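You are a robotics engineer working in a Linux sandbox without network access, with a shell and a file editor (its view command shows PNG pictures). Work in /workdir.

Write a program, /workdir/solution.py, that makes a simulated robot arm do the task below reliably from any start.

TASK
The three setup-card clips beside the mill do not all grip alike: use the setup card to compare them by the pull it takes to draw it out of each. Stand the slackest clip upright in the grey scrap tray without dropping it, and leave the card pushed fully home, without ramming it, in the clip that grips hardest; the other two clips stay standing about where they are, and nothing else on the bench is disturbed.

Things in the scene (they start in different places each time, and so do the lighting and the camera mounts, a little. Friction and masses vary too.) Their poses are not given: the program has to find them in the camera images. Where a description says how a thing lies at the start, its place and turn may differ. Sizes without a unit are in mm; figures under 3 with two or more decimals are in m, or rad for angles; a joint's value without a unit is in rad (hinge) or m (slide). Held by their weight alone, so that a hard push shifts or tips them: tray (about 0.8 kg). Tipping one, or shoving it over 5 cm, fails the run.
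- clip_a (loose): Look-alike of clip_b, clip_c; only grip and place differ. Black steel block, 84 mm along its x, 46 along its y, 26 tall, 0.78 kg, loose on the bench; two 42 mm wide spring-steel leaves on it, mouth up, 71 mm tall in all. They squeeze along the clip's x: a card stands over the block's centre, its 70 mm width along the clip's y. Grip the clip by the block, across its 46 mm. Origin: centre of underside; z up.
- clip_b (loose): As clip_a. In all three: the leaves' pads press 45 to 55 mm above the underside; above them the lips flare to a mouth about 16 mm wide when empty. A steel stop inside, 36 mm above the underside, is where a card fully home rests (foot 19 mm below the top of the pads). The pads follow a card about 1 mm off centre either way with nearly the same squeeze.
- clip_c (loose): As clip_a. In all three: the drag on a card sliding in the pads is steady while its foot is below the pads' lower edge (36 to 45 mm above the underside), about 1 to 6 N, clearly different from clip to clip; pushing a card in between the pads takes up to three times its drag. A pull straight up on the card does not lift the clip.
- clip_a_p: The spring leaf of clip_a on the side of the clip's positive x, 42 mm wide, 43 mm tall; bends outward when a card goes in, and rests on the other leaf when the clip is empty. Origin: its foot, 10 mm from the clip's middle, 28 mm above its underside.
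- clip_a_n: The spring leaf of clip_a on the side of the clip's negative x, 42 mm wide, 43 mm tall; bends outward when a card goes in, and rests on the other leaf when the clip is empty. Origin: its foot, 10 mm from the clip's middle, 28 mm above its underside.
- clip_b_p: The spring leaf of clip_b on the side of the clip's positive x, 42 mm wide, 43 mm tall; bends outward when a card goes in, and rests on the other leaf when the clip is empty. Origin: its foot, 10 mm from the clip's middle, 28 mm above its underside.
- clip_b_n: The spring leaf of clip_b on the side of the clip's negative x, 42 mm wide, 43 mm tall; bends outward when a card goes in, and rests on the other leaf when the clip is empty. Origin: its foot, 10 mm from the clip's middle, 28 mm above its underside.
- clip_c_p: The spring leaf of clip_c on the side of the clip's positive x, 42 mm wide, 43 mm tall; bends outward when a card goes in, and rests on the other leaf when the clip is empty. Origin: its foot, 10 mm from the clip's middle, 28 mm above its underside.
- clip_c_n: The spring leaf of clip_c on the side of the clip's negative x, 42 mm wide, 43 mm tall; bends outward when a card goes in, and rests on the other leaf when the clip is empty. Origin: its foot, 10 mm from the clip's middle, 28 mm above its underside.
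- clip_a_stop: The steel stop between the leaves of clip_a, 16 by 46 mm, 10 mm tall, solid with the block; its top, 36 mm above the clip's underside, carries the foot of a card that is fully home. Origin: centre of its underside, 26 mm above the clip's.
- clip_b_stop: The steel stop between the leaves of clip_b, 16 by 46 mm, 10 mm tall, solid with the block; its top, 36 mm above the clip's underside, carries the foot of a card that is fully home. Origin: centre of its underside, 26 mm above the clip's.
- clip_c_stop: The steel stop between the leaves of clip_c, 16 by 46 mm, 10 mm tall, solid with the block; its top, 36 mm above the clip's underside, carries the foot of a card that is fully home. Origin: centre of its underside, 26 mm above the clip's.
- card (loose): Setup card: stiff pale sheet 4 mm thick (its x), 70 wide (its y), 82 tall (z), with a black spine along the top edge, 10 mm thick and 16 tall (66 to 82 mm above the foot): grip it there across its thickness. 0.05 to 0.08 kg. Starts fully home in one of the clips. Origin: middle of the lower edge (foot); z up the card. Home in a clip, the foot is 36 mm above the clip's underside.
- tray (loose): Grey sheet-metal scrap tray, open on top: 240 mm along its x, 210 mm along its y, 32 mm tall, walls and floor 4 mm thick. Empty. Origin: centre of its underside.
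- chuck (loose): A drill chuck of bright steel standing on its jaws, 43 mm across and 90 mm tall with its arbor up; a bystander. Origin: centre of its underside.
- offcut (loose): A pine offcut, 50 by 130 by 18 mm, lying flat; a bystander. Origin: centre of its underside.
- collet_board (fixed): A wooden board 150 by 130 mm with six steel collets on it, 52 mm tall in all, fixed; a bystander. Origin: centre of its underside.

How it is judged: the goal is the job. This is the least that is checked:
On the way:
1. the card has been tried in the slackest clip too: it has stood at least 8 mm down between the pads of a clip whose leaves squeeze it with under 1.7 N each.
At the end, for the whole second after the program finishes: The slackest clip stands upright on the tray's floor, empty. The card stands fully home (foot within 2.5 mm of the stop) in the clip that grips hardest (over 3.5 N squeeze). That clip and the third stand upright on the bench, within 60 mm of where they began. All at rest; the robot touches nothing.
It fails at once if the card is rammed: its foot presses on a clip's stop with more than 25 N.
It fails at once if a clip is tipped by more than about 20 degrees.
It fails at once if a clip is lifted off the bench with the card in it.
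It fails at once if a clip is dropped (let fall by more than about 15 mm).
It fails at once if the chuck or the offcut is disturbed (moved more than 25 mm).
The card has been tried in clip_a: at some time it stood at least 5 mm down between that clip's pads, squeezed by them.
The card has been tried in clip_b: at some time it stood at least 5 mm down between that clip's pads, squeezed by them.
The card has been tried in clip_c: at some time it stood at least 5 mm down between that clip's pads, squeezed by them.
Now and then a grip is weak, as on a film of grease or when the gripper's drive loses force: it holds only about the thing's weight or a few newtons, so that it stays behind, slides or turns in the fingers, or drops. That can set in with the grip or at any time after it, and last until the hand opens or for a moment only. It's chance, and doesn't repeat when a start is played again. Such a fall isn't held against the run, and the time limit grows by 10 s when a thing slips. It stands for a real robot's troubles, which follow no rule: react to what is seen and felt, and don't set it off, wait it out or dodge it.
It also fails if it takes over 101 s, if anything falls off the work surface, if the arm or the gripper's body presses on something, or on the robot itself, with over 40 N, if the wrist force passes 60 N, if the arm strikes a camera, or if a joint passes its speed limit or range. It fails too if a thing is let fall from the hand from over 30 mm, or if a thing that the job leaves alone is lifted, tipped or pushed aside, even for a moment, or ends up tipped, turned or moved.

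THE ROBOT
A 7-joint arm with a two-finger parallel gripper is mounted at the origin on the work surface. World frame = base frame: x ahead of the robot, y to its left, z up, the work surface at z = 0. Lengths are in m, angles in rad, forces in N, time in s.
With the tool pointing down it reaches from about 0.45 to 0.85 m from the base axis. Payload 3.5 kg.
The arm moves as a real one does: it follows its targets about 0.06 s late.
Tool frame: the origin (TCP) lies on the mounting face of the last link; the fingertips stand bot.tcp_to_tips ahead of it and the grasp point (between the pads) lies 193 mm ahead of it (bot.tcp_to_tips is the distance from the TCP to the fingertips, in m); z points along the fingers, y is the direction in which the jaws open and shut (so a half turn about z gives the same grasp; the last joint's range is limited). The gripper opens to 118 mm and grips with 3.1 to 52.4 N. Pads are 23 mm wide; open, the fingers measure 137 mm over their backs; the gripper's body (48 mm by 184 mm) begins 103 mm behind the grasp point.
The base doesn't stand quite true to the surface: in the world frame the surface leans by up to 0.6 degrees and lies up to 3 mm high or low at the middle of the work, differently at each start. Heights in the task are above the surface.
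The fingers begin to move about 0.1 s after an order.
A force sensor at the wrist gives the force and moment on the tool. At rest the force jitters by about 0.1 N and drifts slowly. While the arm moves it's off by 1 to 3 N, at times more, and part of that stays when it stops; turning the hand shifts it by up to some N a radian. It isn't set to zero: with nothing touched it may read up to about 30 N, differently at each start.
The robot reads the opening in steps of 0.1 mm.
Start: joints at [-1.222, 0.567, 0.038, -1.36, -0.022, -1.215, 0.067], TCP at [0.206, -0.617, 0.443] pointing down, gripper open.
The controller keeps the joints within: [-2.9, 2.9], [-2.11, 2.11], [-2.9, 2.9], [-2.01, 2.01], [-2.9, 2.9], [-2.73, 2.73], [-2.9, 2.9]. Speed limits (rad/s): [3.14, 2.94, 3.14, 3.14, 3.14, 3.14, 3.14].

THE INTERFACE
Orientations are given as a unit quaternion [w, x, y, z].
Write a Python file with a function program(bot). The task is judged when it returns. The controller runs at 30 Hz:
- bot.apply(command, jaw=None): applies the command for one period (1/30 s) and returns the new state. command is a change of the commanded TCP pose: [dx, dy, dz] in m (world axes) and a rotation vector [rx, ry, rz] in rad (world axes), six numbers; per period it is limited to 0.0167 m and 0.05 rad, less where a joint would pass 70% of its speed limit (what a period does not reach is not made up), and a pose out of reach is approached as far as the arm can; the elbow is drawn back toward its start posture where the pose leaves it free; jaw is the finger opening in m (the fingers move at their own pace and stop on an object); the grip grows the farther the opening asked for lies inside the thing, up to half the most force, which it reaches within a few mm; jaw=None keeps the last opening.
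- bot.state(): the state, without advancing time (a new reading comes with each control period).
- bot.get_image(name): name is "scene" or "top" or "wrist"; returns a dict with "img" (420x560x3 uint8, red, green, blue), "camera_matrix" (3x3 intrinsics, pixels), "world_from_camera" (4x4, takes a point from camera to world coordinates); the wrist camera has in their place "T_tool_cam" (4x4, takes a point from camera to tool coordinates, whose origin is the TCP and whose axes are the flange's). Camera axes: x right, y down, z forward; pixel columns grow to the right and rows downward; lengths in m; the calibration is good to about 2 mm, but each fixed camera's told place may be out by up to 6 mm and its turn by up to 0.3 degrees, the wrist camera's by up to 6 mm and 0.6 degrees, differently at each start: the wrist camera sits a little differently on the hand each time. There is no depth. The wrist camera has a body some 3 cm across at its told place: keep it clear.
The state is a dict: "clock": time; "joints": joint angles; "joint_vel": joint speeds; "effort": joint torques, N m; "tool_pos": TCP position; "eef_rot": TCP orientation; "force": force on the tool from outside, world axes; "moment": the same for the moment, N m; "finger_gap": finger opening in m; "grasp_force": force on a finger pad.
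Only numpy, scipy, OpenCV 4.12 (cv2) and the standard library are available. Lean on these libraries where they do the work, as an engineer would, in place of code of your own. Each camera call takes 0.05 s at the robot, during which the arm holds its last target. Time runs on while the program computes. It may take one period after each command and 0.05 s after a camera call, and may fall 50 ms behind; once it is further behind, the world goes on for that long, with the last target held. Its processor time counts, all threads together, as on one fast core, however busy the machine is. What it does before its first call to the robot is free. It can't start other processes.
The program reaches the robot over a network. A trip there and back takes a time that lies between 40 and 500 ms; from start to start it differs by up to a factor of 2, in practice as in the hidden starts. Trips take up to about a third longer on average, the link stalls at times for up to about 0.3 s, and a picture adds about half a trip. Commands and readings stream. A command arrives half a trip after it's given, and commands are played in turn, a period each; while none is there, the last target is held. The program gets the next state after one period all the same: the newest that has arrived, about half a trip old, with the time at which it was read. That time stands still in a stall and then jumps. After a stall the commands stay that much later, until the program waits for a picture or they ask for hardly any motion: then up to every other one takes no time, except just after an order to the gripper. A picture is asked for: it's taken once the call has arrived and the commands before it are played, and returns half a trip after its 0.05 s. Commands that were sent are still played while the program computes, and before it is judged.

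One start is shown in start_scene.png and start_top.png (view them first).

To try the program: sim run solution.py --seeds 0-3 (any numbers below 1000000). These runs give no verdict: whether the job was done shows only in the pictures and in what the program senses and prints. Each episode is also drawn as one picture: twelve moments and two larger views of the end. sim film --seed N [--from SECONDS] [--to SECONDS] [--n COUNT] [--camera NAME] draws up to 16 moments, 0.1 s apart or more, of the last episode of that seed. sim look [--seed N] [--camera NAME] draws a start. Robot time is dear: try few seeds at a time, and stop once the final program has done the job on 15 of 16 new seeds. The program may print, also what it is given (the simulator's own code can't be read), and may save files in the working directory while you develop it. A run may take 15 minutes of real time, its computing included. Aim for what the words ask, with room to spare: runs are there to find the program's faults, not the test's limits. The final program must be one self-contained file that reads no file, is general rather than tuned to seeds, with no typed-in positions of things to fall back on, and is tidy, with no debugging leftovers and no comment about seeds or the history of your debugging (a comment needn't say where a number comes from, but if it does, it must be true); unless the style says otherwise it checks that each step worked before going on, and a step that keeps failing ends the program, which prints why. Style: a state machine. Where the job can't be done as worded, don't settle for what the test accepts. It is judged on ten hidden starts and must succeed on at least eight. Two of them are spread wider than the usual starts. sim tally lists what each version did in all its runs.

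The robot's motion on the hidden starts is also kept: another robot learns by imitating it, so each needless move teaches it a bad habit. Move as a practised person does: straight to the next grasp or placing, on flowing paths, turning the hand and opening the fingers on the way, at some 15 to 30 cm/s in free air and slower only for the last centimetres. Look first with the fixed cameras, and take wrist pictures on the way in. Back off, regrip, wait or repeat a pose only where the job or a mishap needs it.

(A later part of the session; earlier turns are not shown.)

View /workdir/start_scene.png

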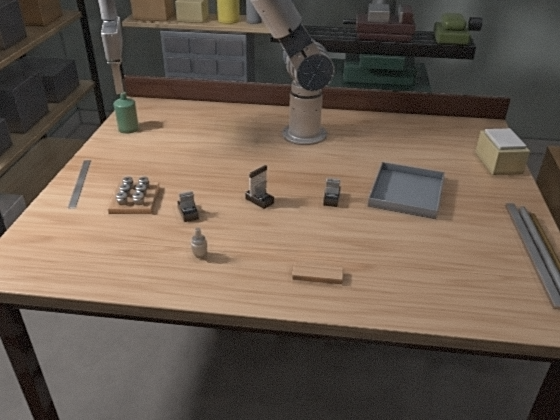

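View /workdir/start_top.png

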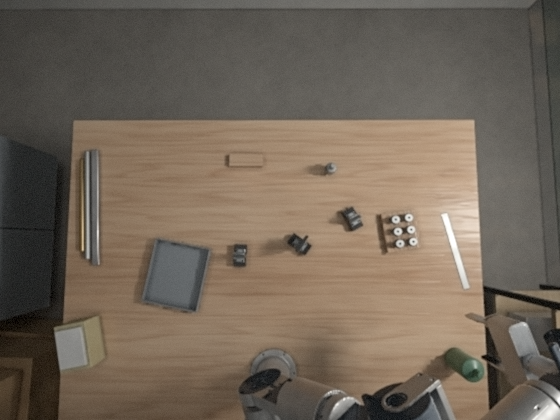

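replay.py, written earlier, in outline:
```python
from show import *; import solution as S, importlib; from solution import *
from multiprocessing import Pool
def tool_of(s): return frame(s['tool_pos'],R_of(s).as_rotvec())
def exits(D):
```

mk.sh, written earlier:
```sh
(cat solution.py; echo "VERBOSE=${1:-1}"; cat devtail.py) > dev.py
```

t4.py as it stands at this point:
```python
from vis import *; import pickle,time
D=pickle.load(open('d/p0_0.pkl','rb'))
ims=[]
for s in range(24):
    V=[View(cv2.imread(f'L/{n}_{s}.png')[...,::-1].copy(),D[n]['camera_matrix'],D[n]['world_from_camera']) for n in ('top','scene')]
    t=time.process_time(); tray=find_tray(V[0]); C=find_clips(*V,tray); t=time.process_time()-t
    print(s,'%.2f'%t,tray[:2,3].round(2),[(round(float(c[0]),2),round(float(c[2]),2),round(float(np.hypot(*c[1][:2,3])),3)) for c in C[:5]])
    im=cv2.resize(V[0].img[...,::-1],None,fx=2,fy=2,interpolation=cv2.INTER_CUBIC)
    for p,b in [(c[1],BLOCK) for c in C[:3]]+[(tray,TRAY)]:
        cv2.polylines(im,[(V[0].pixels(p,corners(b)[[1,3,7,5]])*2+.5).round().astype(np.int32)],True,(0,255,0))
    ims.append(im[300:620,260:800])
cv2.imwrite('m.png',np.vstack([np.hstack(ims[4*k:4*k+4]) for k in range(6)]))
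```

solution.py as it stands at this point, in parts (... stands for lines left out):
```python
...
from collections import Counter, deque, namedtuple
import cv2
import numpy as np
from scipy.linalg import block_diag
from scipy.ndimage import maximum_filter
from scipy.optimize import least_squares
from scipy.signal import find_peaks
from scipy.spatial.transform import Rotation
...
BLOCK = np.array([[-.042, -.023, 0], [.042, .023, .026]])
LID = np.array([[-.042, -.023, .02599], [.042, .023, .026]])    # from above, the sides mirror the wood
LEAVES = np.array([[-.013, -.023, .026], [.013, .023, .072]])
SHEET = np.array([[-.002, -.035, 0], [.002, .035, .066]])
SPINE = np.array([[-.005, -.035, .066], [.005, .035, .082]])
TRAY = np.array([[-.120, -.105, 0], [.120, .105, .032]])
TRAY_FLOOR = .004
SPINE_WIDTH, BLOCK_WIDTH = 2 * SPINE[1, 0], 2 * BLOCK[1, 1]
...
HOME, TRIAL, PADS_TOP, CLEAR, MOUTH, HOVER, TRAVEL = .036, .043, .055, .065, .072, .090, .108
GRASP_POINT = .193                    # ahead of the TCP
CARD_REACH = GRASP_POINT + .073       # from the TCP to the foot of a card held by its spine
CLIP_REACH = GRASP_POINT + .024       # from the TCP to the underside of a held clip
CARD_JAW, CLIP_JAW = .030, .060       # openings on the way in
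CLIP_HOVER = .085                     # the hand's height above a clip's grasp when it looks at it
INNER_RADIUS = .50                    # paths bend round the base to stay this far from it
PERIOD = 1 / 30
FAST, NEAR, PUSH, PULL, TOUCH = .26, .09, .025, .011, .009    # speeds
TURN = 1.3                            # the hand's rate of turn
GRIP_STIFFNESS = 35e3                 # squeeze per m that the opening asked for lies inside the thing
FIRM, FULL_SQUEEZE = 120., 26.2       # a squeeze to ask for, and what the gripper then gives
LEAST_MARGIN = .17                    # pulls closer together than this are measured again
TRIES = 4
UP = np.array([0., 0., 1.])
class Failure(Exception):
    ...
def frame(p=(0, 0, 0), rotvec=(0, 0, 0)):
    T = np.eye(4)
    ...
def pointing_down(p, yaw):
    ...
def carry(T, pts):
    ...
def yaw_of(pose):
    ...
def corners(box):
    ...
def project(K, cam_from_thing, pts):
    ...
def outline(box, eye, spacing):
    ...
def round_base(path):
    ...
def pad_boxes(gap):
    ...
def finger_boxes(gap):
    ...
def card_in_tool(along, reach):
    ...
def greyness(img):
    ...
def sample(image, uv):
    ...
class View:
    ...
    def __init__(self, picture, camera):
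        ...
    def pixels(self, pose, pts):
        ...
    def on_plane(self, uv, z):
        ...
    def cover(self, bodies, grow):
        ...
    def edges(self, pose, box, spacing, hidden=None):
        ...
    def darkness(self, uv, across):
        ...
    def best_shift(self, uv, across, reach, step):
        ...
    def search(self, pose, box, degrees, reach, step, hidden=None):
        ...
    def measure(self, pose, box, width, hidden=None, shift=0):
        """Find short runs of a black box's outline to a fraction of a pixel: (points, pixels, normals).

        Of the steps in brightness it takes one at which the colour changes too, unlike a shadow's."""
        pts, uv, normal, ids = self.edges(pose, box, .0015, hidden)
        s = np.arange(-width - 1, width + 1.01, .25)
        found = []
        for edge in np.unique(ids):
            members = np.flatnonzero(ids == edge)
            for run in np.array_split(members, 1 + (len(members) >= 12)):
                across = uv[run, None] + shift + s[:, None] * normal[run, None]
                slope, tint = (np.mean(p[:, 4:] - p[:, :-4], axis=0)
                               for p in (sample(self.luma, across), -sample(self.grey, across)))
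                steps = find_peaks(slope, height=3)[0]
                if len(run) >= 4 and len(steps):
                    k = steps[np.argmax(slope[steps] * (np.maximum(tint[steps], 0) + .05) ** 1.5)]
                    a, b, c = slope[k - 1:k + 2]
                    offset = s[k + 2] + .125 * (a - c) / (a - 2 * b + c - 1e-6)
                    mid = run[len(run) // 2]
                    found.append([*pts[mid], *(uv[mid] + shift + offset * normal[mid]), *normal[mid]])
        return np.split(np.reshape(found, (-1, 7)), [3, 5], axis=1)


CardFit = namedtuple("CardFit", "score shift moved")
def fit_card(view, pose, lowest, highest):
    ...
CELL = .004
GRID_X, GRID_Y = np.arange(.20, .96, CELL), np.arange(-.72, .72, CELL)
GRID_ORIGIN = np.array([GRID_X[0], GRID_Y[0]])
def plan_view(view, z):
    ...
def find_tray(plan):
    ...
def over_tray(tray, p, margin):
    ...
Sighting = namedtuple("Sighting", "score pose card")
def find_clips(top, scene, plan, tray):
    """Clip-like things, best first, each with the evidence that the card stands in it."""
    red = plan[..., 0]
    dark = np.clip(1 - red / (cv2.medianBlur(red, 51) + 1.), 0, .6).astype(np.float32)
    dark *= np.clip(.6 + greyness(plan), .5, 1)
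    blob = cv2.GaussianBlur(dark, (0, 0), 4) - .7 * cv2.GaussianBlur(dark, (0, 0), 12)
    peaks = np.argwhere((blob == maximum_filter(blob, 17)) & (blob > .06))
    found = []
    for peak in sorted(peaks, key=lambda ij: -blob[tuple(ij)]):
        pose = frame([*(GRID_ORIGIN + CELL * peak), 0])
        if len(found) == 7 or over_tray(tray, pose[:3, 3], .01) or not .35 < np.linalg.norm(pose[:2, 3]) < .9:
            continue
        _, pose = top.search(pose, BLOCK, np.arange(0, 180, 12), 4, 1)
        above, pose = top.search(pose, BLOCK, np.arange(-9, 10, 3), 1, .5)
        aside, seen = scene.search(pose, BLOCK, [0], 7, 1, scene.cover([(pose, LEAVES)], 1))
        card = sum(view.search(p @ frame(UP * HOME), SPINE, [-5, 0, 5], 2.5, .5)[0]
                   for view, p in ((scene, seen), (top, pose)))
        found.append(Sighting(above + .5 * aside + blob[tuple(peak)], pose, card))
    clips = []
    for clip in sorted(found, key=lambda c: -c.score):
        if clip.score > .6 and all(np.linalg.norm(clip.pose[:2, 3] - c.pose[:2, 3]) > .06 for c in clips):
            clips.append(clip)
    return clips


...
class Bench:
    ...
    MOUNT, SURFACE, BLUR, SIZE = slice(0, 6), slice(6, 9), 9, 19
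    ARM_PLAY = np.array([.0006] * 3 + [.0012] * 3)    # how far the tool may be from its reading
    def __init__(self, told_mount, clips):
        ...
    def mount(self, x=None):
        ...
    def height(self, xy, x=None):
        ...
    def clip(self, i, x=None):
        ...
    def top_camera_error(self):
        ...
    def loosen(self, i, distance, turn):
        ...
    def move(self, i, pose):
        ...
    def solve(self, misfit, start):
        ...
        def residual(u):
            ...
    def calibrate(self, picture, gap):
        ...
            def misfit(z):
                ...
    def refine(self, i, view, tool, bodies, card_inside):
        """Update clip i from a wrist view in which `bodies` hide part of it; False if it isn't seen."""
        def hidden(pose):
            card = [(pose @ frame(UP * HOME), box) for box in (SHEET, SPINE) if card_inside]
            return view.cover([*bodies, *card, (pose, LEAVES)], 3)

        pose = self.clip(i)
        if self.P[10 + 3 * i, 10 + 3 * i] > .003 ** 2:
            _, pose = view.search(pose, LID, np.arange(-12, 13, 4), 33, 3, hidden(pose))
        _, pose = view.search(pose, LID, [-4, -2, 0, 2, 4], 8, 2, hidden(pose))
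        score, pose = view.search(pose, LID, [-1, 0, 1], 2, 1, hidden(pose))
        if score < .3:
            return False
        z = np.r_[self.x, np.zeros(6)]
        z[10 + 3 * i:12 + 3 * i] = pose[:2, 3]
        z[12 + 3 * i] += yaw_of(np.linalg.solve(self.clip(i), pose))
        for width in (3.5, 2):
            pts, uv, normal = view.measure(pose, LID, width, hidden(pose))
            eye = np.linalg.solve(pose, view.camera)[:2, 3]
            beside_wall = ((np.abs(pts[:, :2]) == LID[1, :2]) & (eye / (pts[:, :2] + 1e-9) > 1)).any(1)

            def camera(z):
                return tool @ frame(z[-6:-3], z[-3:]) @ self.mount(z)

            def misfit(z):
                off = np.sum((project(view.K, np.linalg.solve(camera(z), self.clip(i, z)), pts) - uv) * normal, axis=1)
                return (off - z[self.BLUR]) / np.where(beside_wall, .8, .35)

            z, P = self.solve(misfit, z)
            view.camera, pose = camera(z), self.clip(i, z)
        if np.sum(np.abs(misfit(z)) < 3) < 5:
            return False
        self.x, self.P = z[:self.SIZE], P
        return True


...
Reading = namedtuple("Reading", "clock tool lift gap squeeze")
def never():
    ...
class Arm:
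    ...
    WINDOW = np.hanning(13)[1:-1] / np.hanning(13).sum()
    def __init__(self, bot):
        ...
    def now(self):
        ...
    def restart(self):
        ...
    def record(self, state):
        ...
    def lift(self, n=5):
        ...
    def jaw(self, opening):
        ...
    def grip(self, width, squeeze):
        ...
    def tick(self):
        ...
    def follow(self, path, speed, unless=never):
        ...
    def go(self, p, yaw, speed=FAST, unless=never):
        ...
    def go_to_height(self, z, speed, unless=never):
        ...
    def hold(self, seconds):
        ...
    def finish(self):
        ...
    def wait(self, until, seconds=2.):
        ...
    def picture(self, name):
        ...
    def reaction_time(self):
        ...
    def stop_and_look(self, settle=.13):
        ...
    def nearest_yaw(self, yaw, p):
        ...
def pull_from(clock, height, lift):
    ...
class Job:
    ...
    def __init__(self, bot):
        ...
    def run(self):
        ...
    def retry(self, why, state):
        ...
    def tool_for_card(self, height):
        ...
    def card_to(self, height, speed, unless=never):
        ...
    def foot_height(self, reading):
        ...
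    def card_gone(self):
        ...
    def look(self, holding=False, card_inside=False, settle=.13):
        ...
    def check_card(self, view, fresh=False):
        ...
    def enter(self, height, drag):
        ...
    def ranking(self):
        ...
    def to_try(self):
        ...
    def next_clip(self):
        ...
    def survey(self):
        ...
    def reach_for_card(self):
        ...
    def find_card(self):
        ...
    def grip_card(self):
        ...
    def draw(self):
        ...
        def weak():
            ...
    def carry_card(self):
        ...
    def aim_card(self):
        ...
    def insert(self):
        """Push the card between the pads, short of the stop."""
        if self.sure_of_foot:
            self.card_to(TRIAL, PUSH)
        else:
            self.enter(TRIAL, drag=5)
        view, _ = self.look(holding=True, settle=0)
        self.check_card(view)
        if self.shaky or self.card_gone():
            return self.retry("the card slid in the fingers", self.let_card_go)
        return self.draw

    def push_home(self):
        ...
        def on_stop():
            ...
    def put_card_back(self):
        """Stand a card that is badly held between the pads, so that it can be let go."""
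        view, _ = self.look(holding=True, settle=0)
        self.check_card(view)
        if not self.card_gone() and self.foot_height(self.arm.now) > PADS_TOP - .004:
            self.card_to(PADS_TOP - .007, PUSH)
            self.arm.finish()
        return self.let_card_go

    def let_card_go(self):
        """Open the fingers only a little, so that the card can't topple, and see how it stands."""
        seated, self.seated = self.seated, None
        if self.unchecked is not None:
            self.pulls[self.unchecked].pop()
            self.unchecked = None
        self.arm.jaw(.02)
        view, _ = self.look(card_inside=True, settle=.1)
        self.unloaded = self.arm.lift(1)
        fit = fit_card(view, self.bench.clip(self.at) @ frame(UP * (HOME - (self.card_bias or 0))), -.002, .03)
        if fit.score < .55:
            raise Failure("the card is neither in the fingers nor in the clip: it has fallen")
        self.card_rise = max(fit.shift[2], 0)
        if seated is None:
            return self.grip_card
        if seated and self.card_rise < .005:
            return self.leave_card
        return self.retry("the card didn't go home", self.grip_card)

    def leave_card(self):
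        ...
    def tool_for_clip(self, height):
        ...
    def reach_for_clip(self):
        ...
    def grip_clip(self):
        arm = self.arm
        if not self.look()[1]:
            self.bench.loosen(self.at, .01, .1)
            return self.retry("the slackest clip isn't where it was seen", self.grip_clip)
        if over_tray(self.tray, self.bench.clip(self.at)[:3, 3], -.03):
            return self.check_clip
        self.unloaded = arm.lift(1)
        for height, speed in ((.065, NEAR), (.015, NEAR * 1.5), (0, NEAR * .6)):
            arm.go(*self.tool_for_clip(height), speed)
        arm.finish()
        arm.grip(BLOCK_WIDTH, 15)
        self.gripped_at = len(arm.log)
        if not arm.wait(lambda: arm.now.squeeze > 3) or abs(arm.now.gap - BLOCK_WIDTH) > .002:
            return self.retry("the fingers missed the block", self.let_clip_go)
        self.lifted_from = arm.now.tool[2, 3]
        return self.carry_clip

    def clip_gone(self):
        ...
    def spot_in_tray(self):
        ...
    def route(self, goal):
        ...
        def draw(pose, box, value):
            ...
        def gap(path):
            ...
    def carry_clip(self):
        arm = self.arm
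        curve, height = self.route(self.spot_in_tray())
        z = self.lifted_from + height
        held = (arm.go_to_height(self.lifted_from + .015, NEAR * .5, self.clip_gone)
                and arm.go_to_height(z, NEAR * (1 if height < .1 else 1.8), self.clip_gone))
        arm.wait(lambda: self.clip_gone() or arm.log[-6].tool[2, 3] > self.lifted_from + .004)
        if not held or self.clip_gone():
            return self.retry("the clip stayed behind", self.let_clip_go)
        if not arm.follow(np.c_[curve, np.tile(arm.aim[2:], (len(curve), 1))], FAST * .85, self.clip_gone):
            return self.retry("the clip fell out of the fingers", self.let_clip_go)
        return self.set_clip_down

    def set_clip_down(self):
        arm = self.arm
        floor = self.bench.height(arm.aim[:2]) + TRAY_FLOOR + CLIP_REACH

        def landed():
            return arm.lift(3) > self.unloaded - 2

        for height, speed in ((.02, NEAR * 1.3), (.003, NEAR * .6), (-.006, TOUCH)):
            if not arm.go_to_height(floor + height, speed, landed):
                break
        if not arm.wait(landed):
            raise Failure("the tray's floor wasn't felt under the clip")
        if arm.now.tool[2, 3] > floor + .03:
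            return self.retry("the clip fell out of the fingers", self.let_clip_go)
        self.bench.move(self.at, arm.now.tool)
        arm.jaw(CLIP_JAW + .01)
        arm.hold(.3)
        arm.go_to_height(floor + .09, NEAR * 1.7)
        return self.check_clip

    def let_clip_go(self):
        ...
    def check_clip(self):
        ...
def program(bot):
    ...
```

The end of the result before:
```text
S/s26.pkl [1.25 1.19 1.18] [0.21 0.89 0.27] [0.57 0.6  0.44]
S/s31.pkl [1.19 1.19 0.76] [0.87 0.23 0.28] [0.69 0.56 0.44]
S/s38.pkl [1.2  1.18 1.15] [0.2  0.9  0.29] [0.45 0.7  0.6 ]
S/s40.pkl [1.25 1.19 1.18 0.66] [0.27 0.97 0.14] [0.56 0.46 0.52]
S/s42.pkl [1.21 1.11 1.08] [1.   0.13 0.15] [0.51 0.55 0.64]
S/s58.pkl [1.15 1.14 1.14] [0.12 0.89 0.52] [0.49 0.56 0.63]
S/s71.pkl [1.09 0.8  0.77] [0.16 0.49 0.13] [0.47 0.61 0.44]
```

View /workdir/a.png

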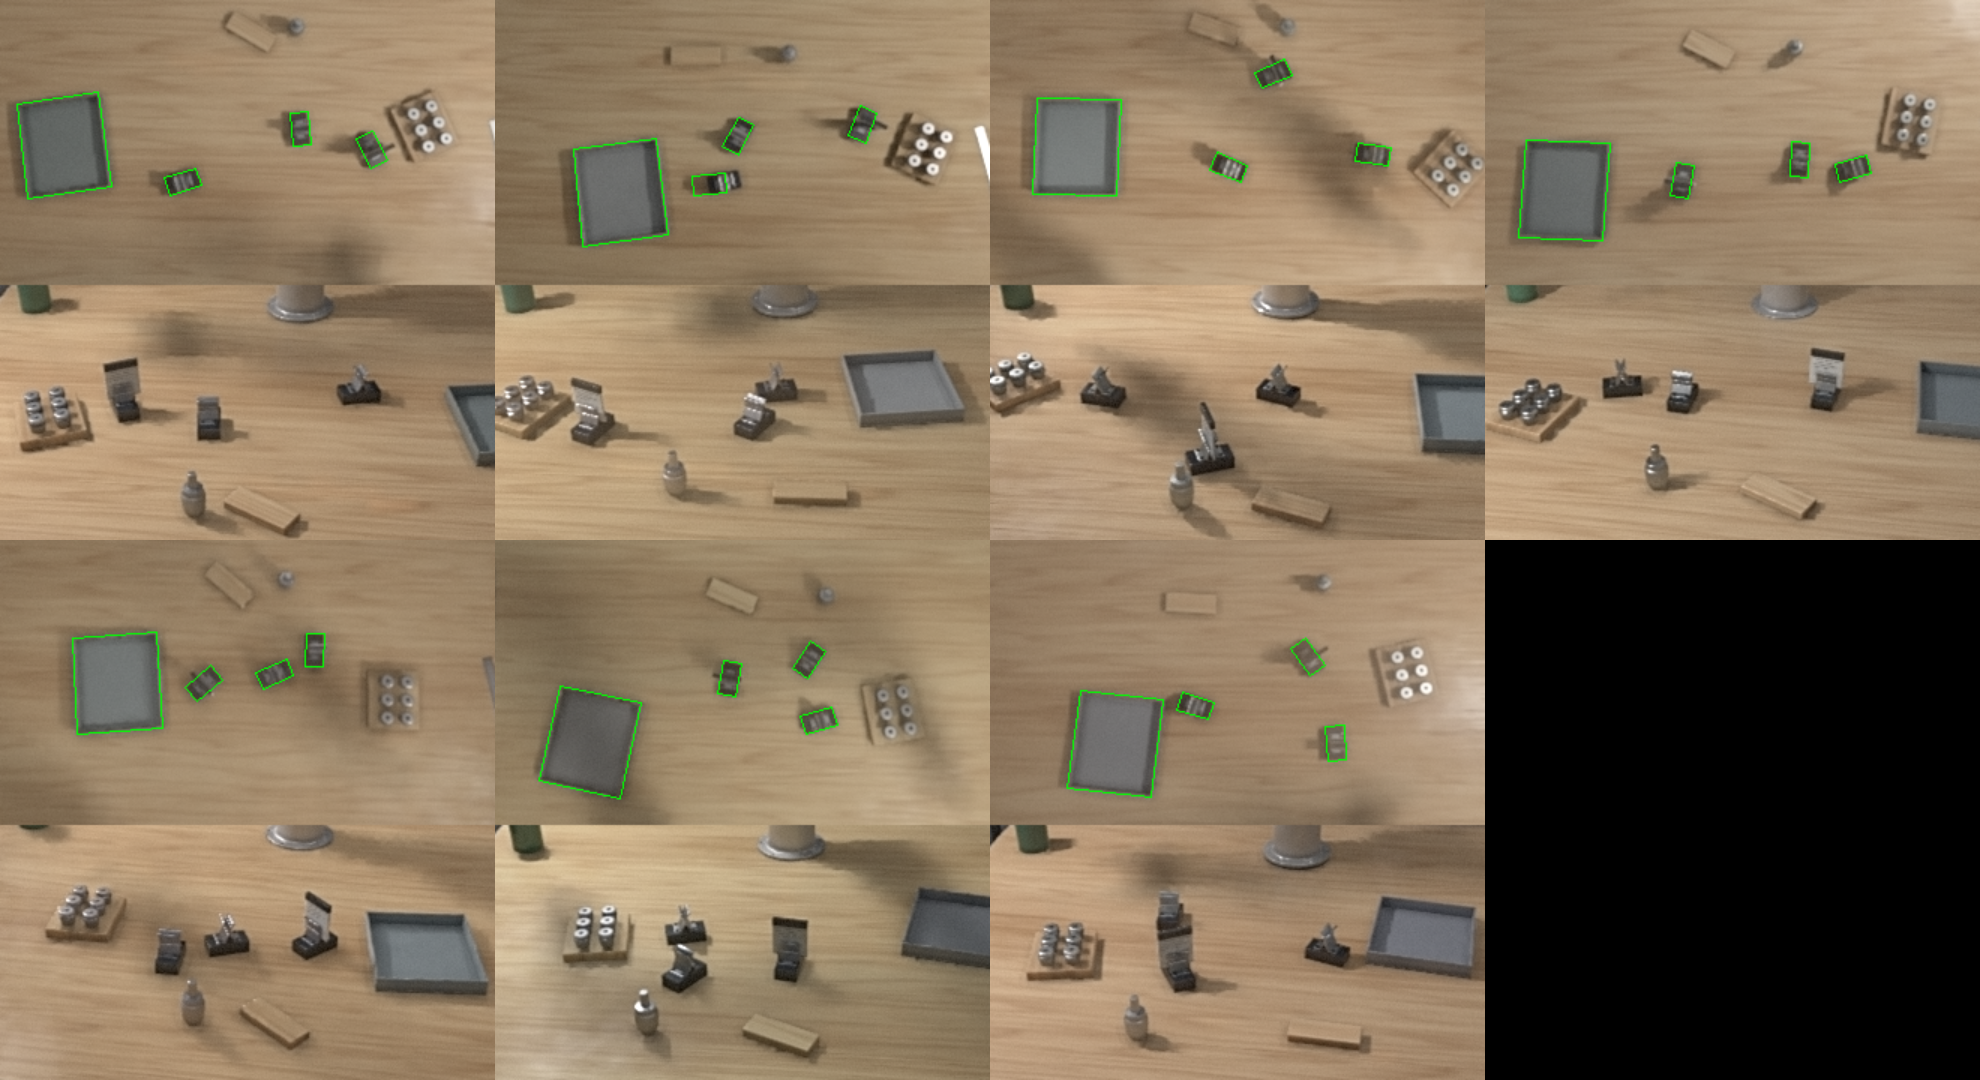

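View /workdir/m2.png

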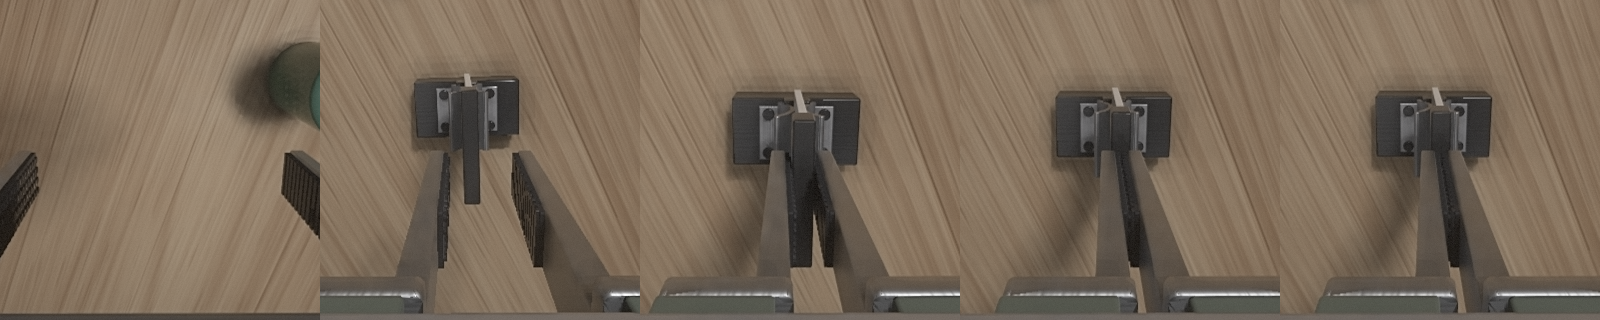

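```bash
cd /workdir; export OMP_NUM_THREADS=1 OPENBLAS_NUM_THREADS=1; python3 - <<'E'
s=open('solution.py').read()
def cut(a,b,new=''):
    global s
    i=s.index(a); j=s.index(b,i); s=s[:i]+new+s[j:]
def rep(a,b):
    global s
    assert a in s,a
    s=s.replace(a,b)
cut("    red = plan[..., 0]","    found = []\n    for peak",'''    luma = cv2.cvtColor(plan, cv2.COLOR_RGB2GRAY)
    dark = np.clip(1 - luma / (cv2.medianBlur(luma, 51) + 1.), 0, .5) + .5 * np.clip(greyness(plan), 0, 1)
    blob = cv2.GaussianBlur(dark, (0, 0), 4) - cv2.GaussianBlur(dark, (0, 0), 12)
    peaks = np.argwhere((blob == maximum_filter(blob, 17)) & (blob > .05))
''')
rep("np.arange(0, 180, 12), 4, 1)","np.arange(0, 180, 12), 7.5, 1.5)")
rep("np.arange(-9, 10, 3), 1, .5)","np.arange(-9, 10, 3), 1.5, .5)")
rep("above + .5 * aside + blob[tuple(peak)]","above + aside + blob[tuple(peak)]")
rep("len(found) == 7","len(found) == 6")
rep("""        if self.P[10 + 3 * i, 10 + 3 * i] > .003 ** 2:
            _, pose = view.search(pose, LID, np.arange(-12, 13, 4), 33, 3, hidden(pose))
""","""        doubt, _, turn = np.sqrt(self.P.diagonal()[10 + 3 * i:13 + 3 * i])
        if doubt > .003:
            steps = int(np.degrees(3 * turn) / 4)
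            _, pose = view.search(pose, LID, 4 * np.arange(-steps, steps + 1), min(7e3 * doubt, 75), 3, hidden(pose))
""")
rep("""        self.arm.jaw(.02)
        view, _ = self.look(card_inside=True, settle=.1)""","""        self.arm.jaw(CARD_JAW if self.card_gone() else .02)
        view, _ = self.look(card_inside=True, settle=.1 if seated else .35)""")
rep("""        view, _ = self.look(holding=True, settle=0)
        self.check_card(view)
        if not self.card_gone() and self.foot_height(self.arm.now) > PADS_TOP - .004:
            self.card_to(PADS_TOP - .007, PUSH)
            self.arm.finish()
""","""        if not self.card_gone():
            self.check_card(self.look(holding=True, settle=0)[0])
        if not self.card_gone() and self.foot_height(self.arm.now) > PADS_TOP - .004:
            self.card_to(PADS_TOP - .007, PUSH)
        self.arm.finish()
""")
open('solution.py','w').write(s)
E
cat > t17.py <<'E'
from replay import *; import time
np.set_printoptions(precision=2)
sets=[(f,pickle.load(open(f,'rb')),None) for f in sorted(glob.glob('S/s*.pkl'))]
for n in [0]+list(range(3,18)): D=load(n); sets.append((n,dict(top=D['pics'][0],scene=D['pics'][1]),[h[3] for h in D['hist'] if h[0]!='set_clip_down' and h[0]!='check_clip'][-1][10:].reshape(3,3)))
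for f,D,x in sets:
    t=time.process_time(); top,scene=[View(D[n],D[n]['world_from_camera']) for n in('top','scene')]; plan=plan_view(top,.032); tray=find_tray(plan); C=find_clips(top,scene,plan,tray); t=time.process_time()-t
    e=[] if x is None else [min((np.hypot(*(c.pose[:2,3]-q[:2]))*1e3,np.degrees((yaw_of(c.pose)-q[2]+np.pi/2)%np.pi-np.pi/2)) for q in x) for c in C[:3]]
    print(f,'%.2f'%t,np.array([c.score for c in C[:4]]),np.sort([c.card for c in C[:3]]),np.round(e).tolist())
D=pickle.load(open('d/p0_0.pkl','rb')); ims=[]
for s in range(18,84):
    pic=lambda n:dict(D[n],img=cv2.imread(f'L/{n}_{s}.png')[...,::-1].copy())
    top,scene=[View(pic(n),D[n]['world_from_camera']) for n in('top','scene')]; plan=plan_view(top,.032); tray=find_tray(plan); C=find_clips(top,scene,plan,tray)
    if s>23:
        B=Bench(D['wrist']['T_tool_cam'],[np.eye(4)]*3); ok=B.calibrate(pic('wrist'),.1179)
        if not ok or np.abs(B.x[:3]).max()>.0062 or np.abs(B.x[3:6]).max()>.014: print(s,ok,B.x[:6]*1e3)
    im=top.img[...,::-1].copy()
    for p,b in [(c.pose,BLOCK) for c in C[:3]]+[(tray,TRAY)]: cv2.polylines(im,[top.pixels(p,corners(b)[[1,3,7,5]]).round().astype(np.int32)],True,(0,255,0))
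    ims.append(im[150:325,110:440])
cv2.imwrite('m.png',np.vstack([np.hstack(ims[k:k+6]) for k in range(0,66,6)]))
E
python3 t17.py; python3 replay.py | tail -4
sh mk.sh 1; (cat dev.py fault.py; echo "FAULTS=[('draw',14,.0104,1),('insert',3,.01001,1),('push_home',3,.01001,1),('carry_clip',40,.048,0)]") > devf.py; sim run devf.py --seeds 15
```

View /workdir/m.png

```text
S/s26.pkl 0.11 [1.71 1.68 1.61 0.84] [0.21 0.29 0.89] []
S/s31.pkl 0.10 [1.54 1.54 1.47 0.84] [0.23 0.23 0.87] []
S/s38.pkl 0.10 [1.65 1.59 1.56 0.89] [0.2  0.29 0.9 ] []
S/s40.pkl 0.10 [1.68 1.62 1.61 0.97] [0.14 0.26 0.96] []
S/s42.pkl 0.10 [1.71 1.57 1.5  0.81] [0.13 0.15 1.  ] []
S/s58.pkl 0.10 [1.62 1.6  1.55 0.91] [0.12 0.52 0.89] []
S/s71.pkl 0.10 [1.56 1.17 1.1  0.85] [0.13 0.17 0.49] []
0 0.10 [1.69 1.67 1.57 0.84] [0.23 0.29 0.94] [[7.0, -2.0], [6.0, -2.0], [5.0, 1.0]]
3 0.10 [1.7  1.67 1.63 0.82] [0.17 0.31 0.96] [[7.0, -1.0], [5.0, -4.0], [4.0, -1.0]]
4 0.10 [1.87 1.71 1.66 1.04] [0.26 0.32 0.8 ] [[11.0, 1.0], [9.0, 1.0], [11.0, -1.0]]
5 0.10 [1.89 1.84 1.79 0.9 ] [0.14 0.17 1.15] [[4.0, 2.0], [7.0, 1.0], [4.0, -0.0]]
6 0.10 [1.92 1.79 1.76 0.95] [0.19 0.36 0.94] [[4.0, 2.0], [3.0, 1.0], [2.0, 1.0]]
7 0.10 [1.97 1.9  1.87 0.98] [0.23 0.32 1.09] [[1.0, -0.0], [2.0, 1.0], [2.0, -1.0]]
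8 0.10 [1.78 1.75 1.75 0.86] [0.21 0.45 1.  ] [[2.0, -1.0], [3.0, 2.0], [1.0, -2.0]]
9 0.10 [1.82 1.8  1.71 0.86] [0.23 0.31 0.94] [[4.0, 0.0], [4.0, -1.0], [3.0, -1.0]]
10 0.10 [1.55 1.49 1.4  0.91] [0.18 0.19 0.77] [[2.0, 3.0], [3.0, -1.0], [1.0, -1.0]]
11 0.10 [1.53 1.52 1.48 0.95] [0.17 0.26 0.84] [[3.0, -3.0], [4.0, -2.0], [3.0, -2.0]]
12 0.10 [1.82 1.8  1.79 0.81] [0.15 0.2  0.8 ] [[9.0, 2.0], [8.0, -0.0], [8.0, -1.0]]
13 0.09 [1.6  1.58 1.57 0.97] [0.25 0.27 0.86] [[5.0, 2.0], [6.0, 3.0], [6.0, 2.0]]
14 0.10 [1.64 1.57 1.56 0.88] [0.23 0.25 0.87] [[11.0, -2.0], [11.0, -2.0], [13.0, -0.0]]
15 0.09 [1.77 1.59 1.48 0.76] [0.16 0.21 0.89] [[5.0, 0.0], [4.0, -0.0], [6.0, -1.0]]
16 0.10 [1.86 1.83 1.66 0.9 ] [0.11 0.2  1.04] [[5.0, 2.0], [6.0, 1.0], [5.0, 0.0]]
17 0.09 [1.53 1.52 1.43 0.86] [0.16 0.25 0.87] [[3.0, -3.0], [3.0, 0.0], [3.0, 1.0]]
28 True [ -0.53   1.49   0.62  -2.45   5.45 -14.81]
31 True [ -2.4    1.52  -0.4    0.2  -15.2   -0.63]
36 True [-0.2  -1.21 -1.41 -3.51 -9.33 15.72]
37 True [ -1.67  -1.92  -1.59  -0.6    4.24 -17.12]
44 True [  0.74  -1.28   1.27   5.04   3.47 -18.25]
54 True [ -0.86  -0.65  -1.27  -1.83   9.64 -19.15]
67 True [-1.11 -5.63 -1.52  1.72 -9.88 16.36]
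16 fails 0 spread 0.4 z [-4.9 -4.3 -5.4] felt-seen [1.  1.3]
17 fails 0 spread 0.3 z [-4.  -6.3] felt-seen []
18 fails 0 spread 0.1 z [-3.6] felt-seen []
rms 1.12 max 3.04
seed 15: ran (39.49 s, 0.17 s of it while the program computed)
  peaks (forces smoothed over 0.04 s; joint_speed as a share of its limit): {'wrist_N': 5.09, 'joint_speed': 0.36}
  printed:
      0.5 survey at=0 [ 514.23 -124.05    0.  ] None
      2.9 reach_for_card at=0 [ 514.23 -124.05    0.  ] [  0.   0. 266.]
      3.6 find_card at=0 [ 516.13 -127.66   -3.86] [  0.   0. 266.]
          fit_card (1.03, array([ 0.  , -4.25, -1.5 ]), True)
      5.4 grip_card at=0 [ 515.52 -127.43   -4.08] [ -4.25   0.   266.62]
       INJECT ('draw', 14, 0.0104, 1)
    7.8 s: the grip on the card gave way
      7.8 draw at=0 [ 515.52 -127.43   -4.08] [ -4.25   0.   266.62]
          fit_card (0.35, array([  0.,   0., -15.]), True)
      8.6 put_card_back at=0 [ 515.23 -127.37   -4.08] [ -4.25   0.   281.62]
          fit_card (0.88, array([ 0.  , -1.75,  2.  ]), True)
      9.1 let_card_go at=0 [ 515.16 -127.37   -4.1 ] [ -4.25   0.   281.62]
          fit_card (0.98, array([ 0., -2.,  0.]), True)
      10.5 grip_card at=0 [ 515.09 -127.36   -4.2 ] [ -2.   0. 266.]
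    13.6 s: clip 1 takes a pull of 0.77 N
      13.6 draw at=0 [ 515.09 -127.36   -4.2 ] [ -2.   0. 266.]
      14.6 carry_card at=2 [ 483.49 -288.07   -4.58] [ -2.   0. 266.]
          fit_card (1.18, array([0., 0., 0.]), False)
      15.6 aim_card at=2 [ 482.2  -287.91   -5.72] [ -2.   0. 266.]
       INJECT ('insert', 3, 0.01001, 1)
          fit_card (1.09, array([ 0. , -0.5, 15.5]), True)
    17.3 s: the card slid in the fingers
      17.3 insert at=2 [ 482.09 -288.34   -6.37] [ -2.5   0.  250.5]
          fit_card (0.97, array([ 0. ,  2. , 23.5]), True)
      17.8 let_card_go at=2 [ 482.09 -288.34   -6.37] [ -2.5   0.  250.5]
          fit_card (1.18, array([ 0.  , -1.25, -0.5 ]), False)
      19.1 grip_card at=2 [ 482.09 -288.34   -6.37] [ -1.25   0.   266.5 ]
          fit_card (1.21, array([0., 0., 0.]), False)
      20.2 insert at=2 [ 482.09 -288.34   -6.37] [ -1.25   0.   266.5 ]
    22.9 s: clip 3 takes a pull of 0.28 N
      22.9 draw at=2 [ 482.09 -288.34   -6.37] [ -1.25   0.   266.5 ]
      25.3 carry_card at=1 [394.88 170.8   -1.94] [ -1.25   0.   266.5 ]
          fit_card (1.02, array([0., 0., 0.]), False)
      26.3 aim_card at=1 [396.24 168.92  -2.72] [ -1.25   0.   266.5 ]
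          fit_card (1.06, array([0., 0., 0.]), False)
      28.2 insert at=1 [396.24 168.92  -2.72] [ -1.25   0.   266.5 ]
    30.8 s: clip 2 takes a pull of 1.75 N
      30.8 draw at=1 [396.24 168.92  -2.72] [ -1.25   0.   266.5 ]
      30.8 carry_card at=1 [396.24 168.92  -2.72] [ -1.25   0.   266.5 ]
          fit_card (1.04, array([0., 0., 0.]), False)
      31.8 aim_card at=1 [395.14 168.65  -2.86] [ -1.25   0.   266.5 ]
       INJECT ('push_home', 3, 0.01001, 1)
      37.5 push_home at=1 [395.14 168.65  -2.86] [ -1.25   0.   266.5 ]
          fit_card (0.05, array([0.  , 1.75, 0.  ]), False)
    Stopped: the card is neither in the fingers nor in the clip: it has fallen
    x [  3.15  -0.41   3.86   6.82   6.99  -3.21  -4.71   6.59   7.85 223.16]
    saved 20
seed 15 drawn, picture: /workdir/pics/film_31_15.png
1 run
```

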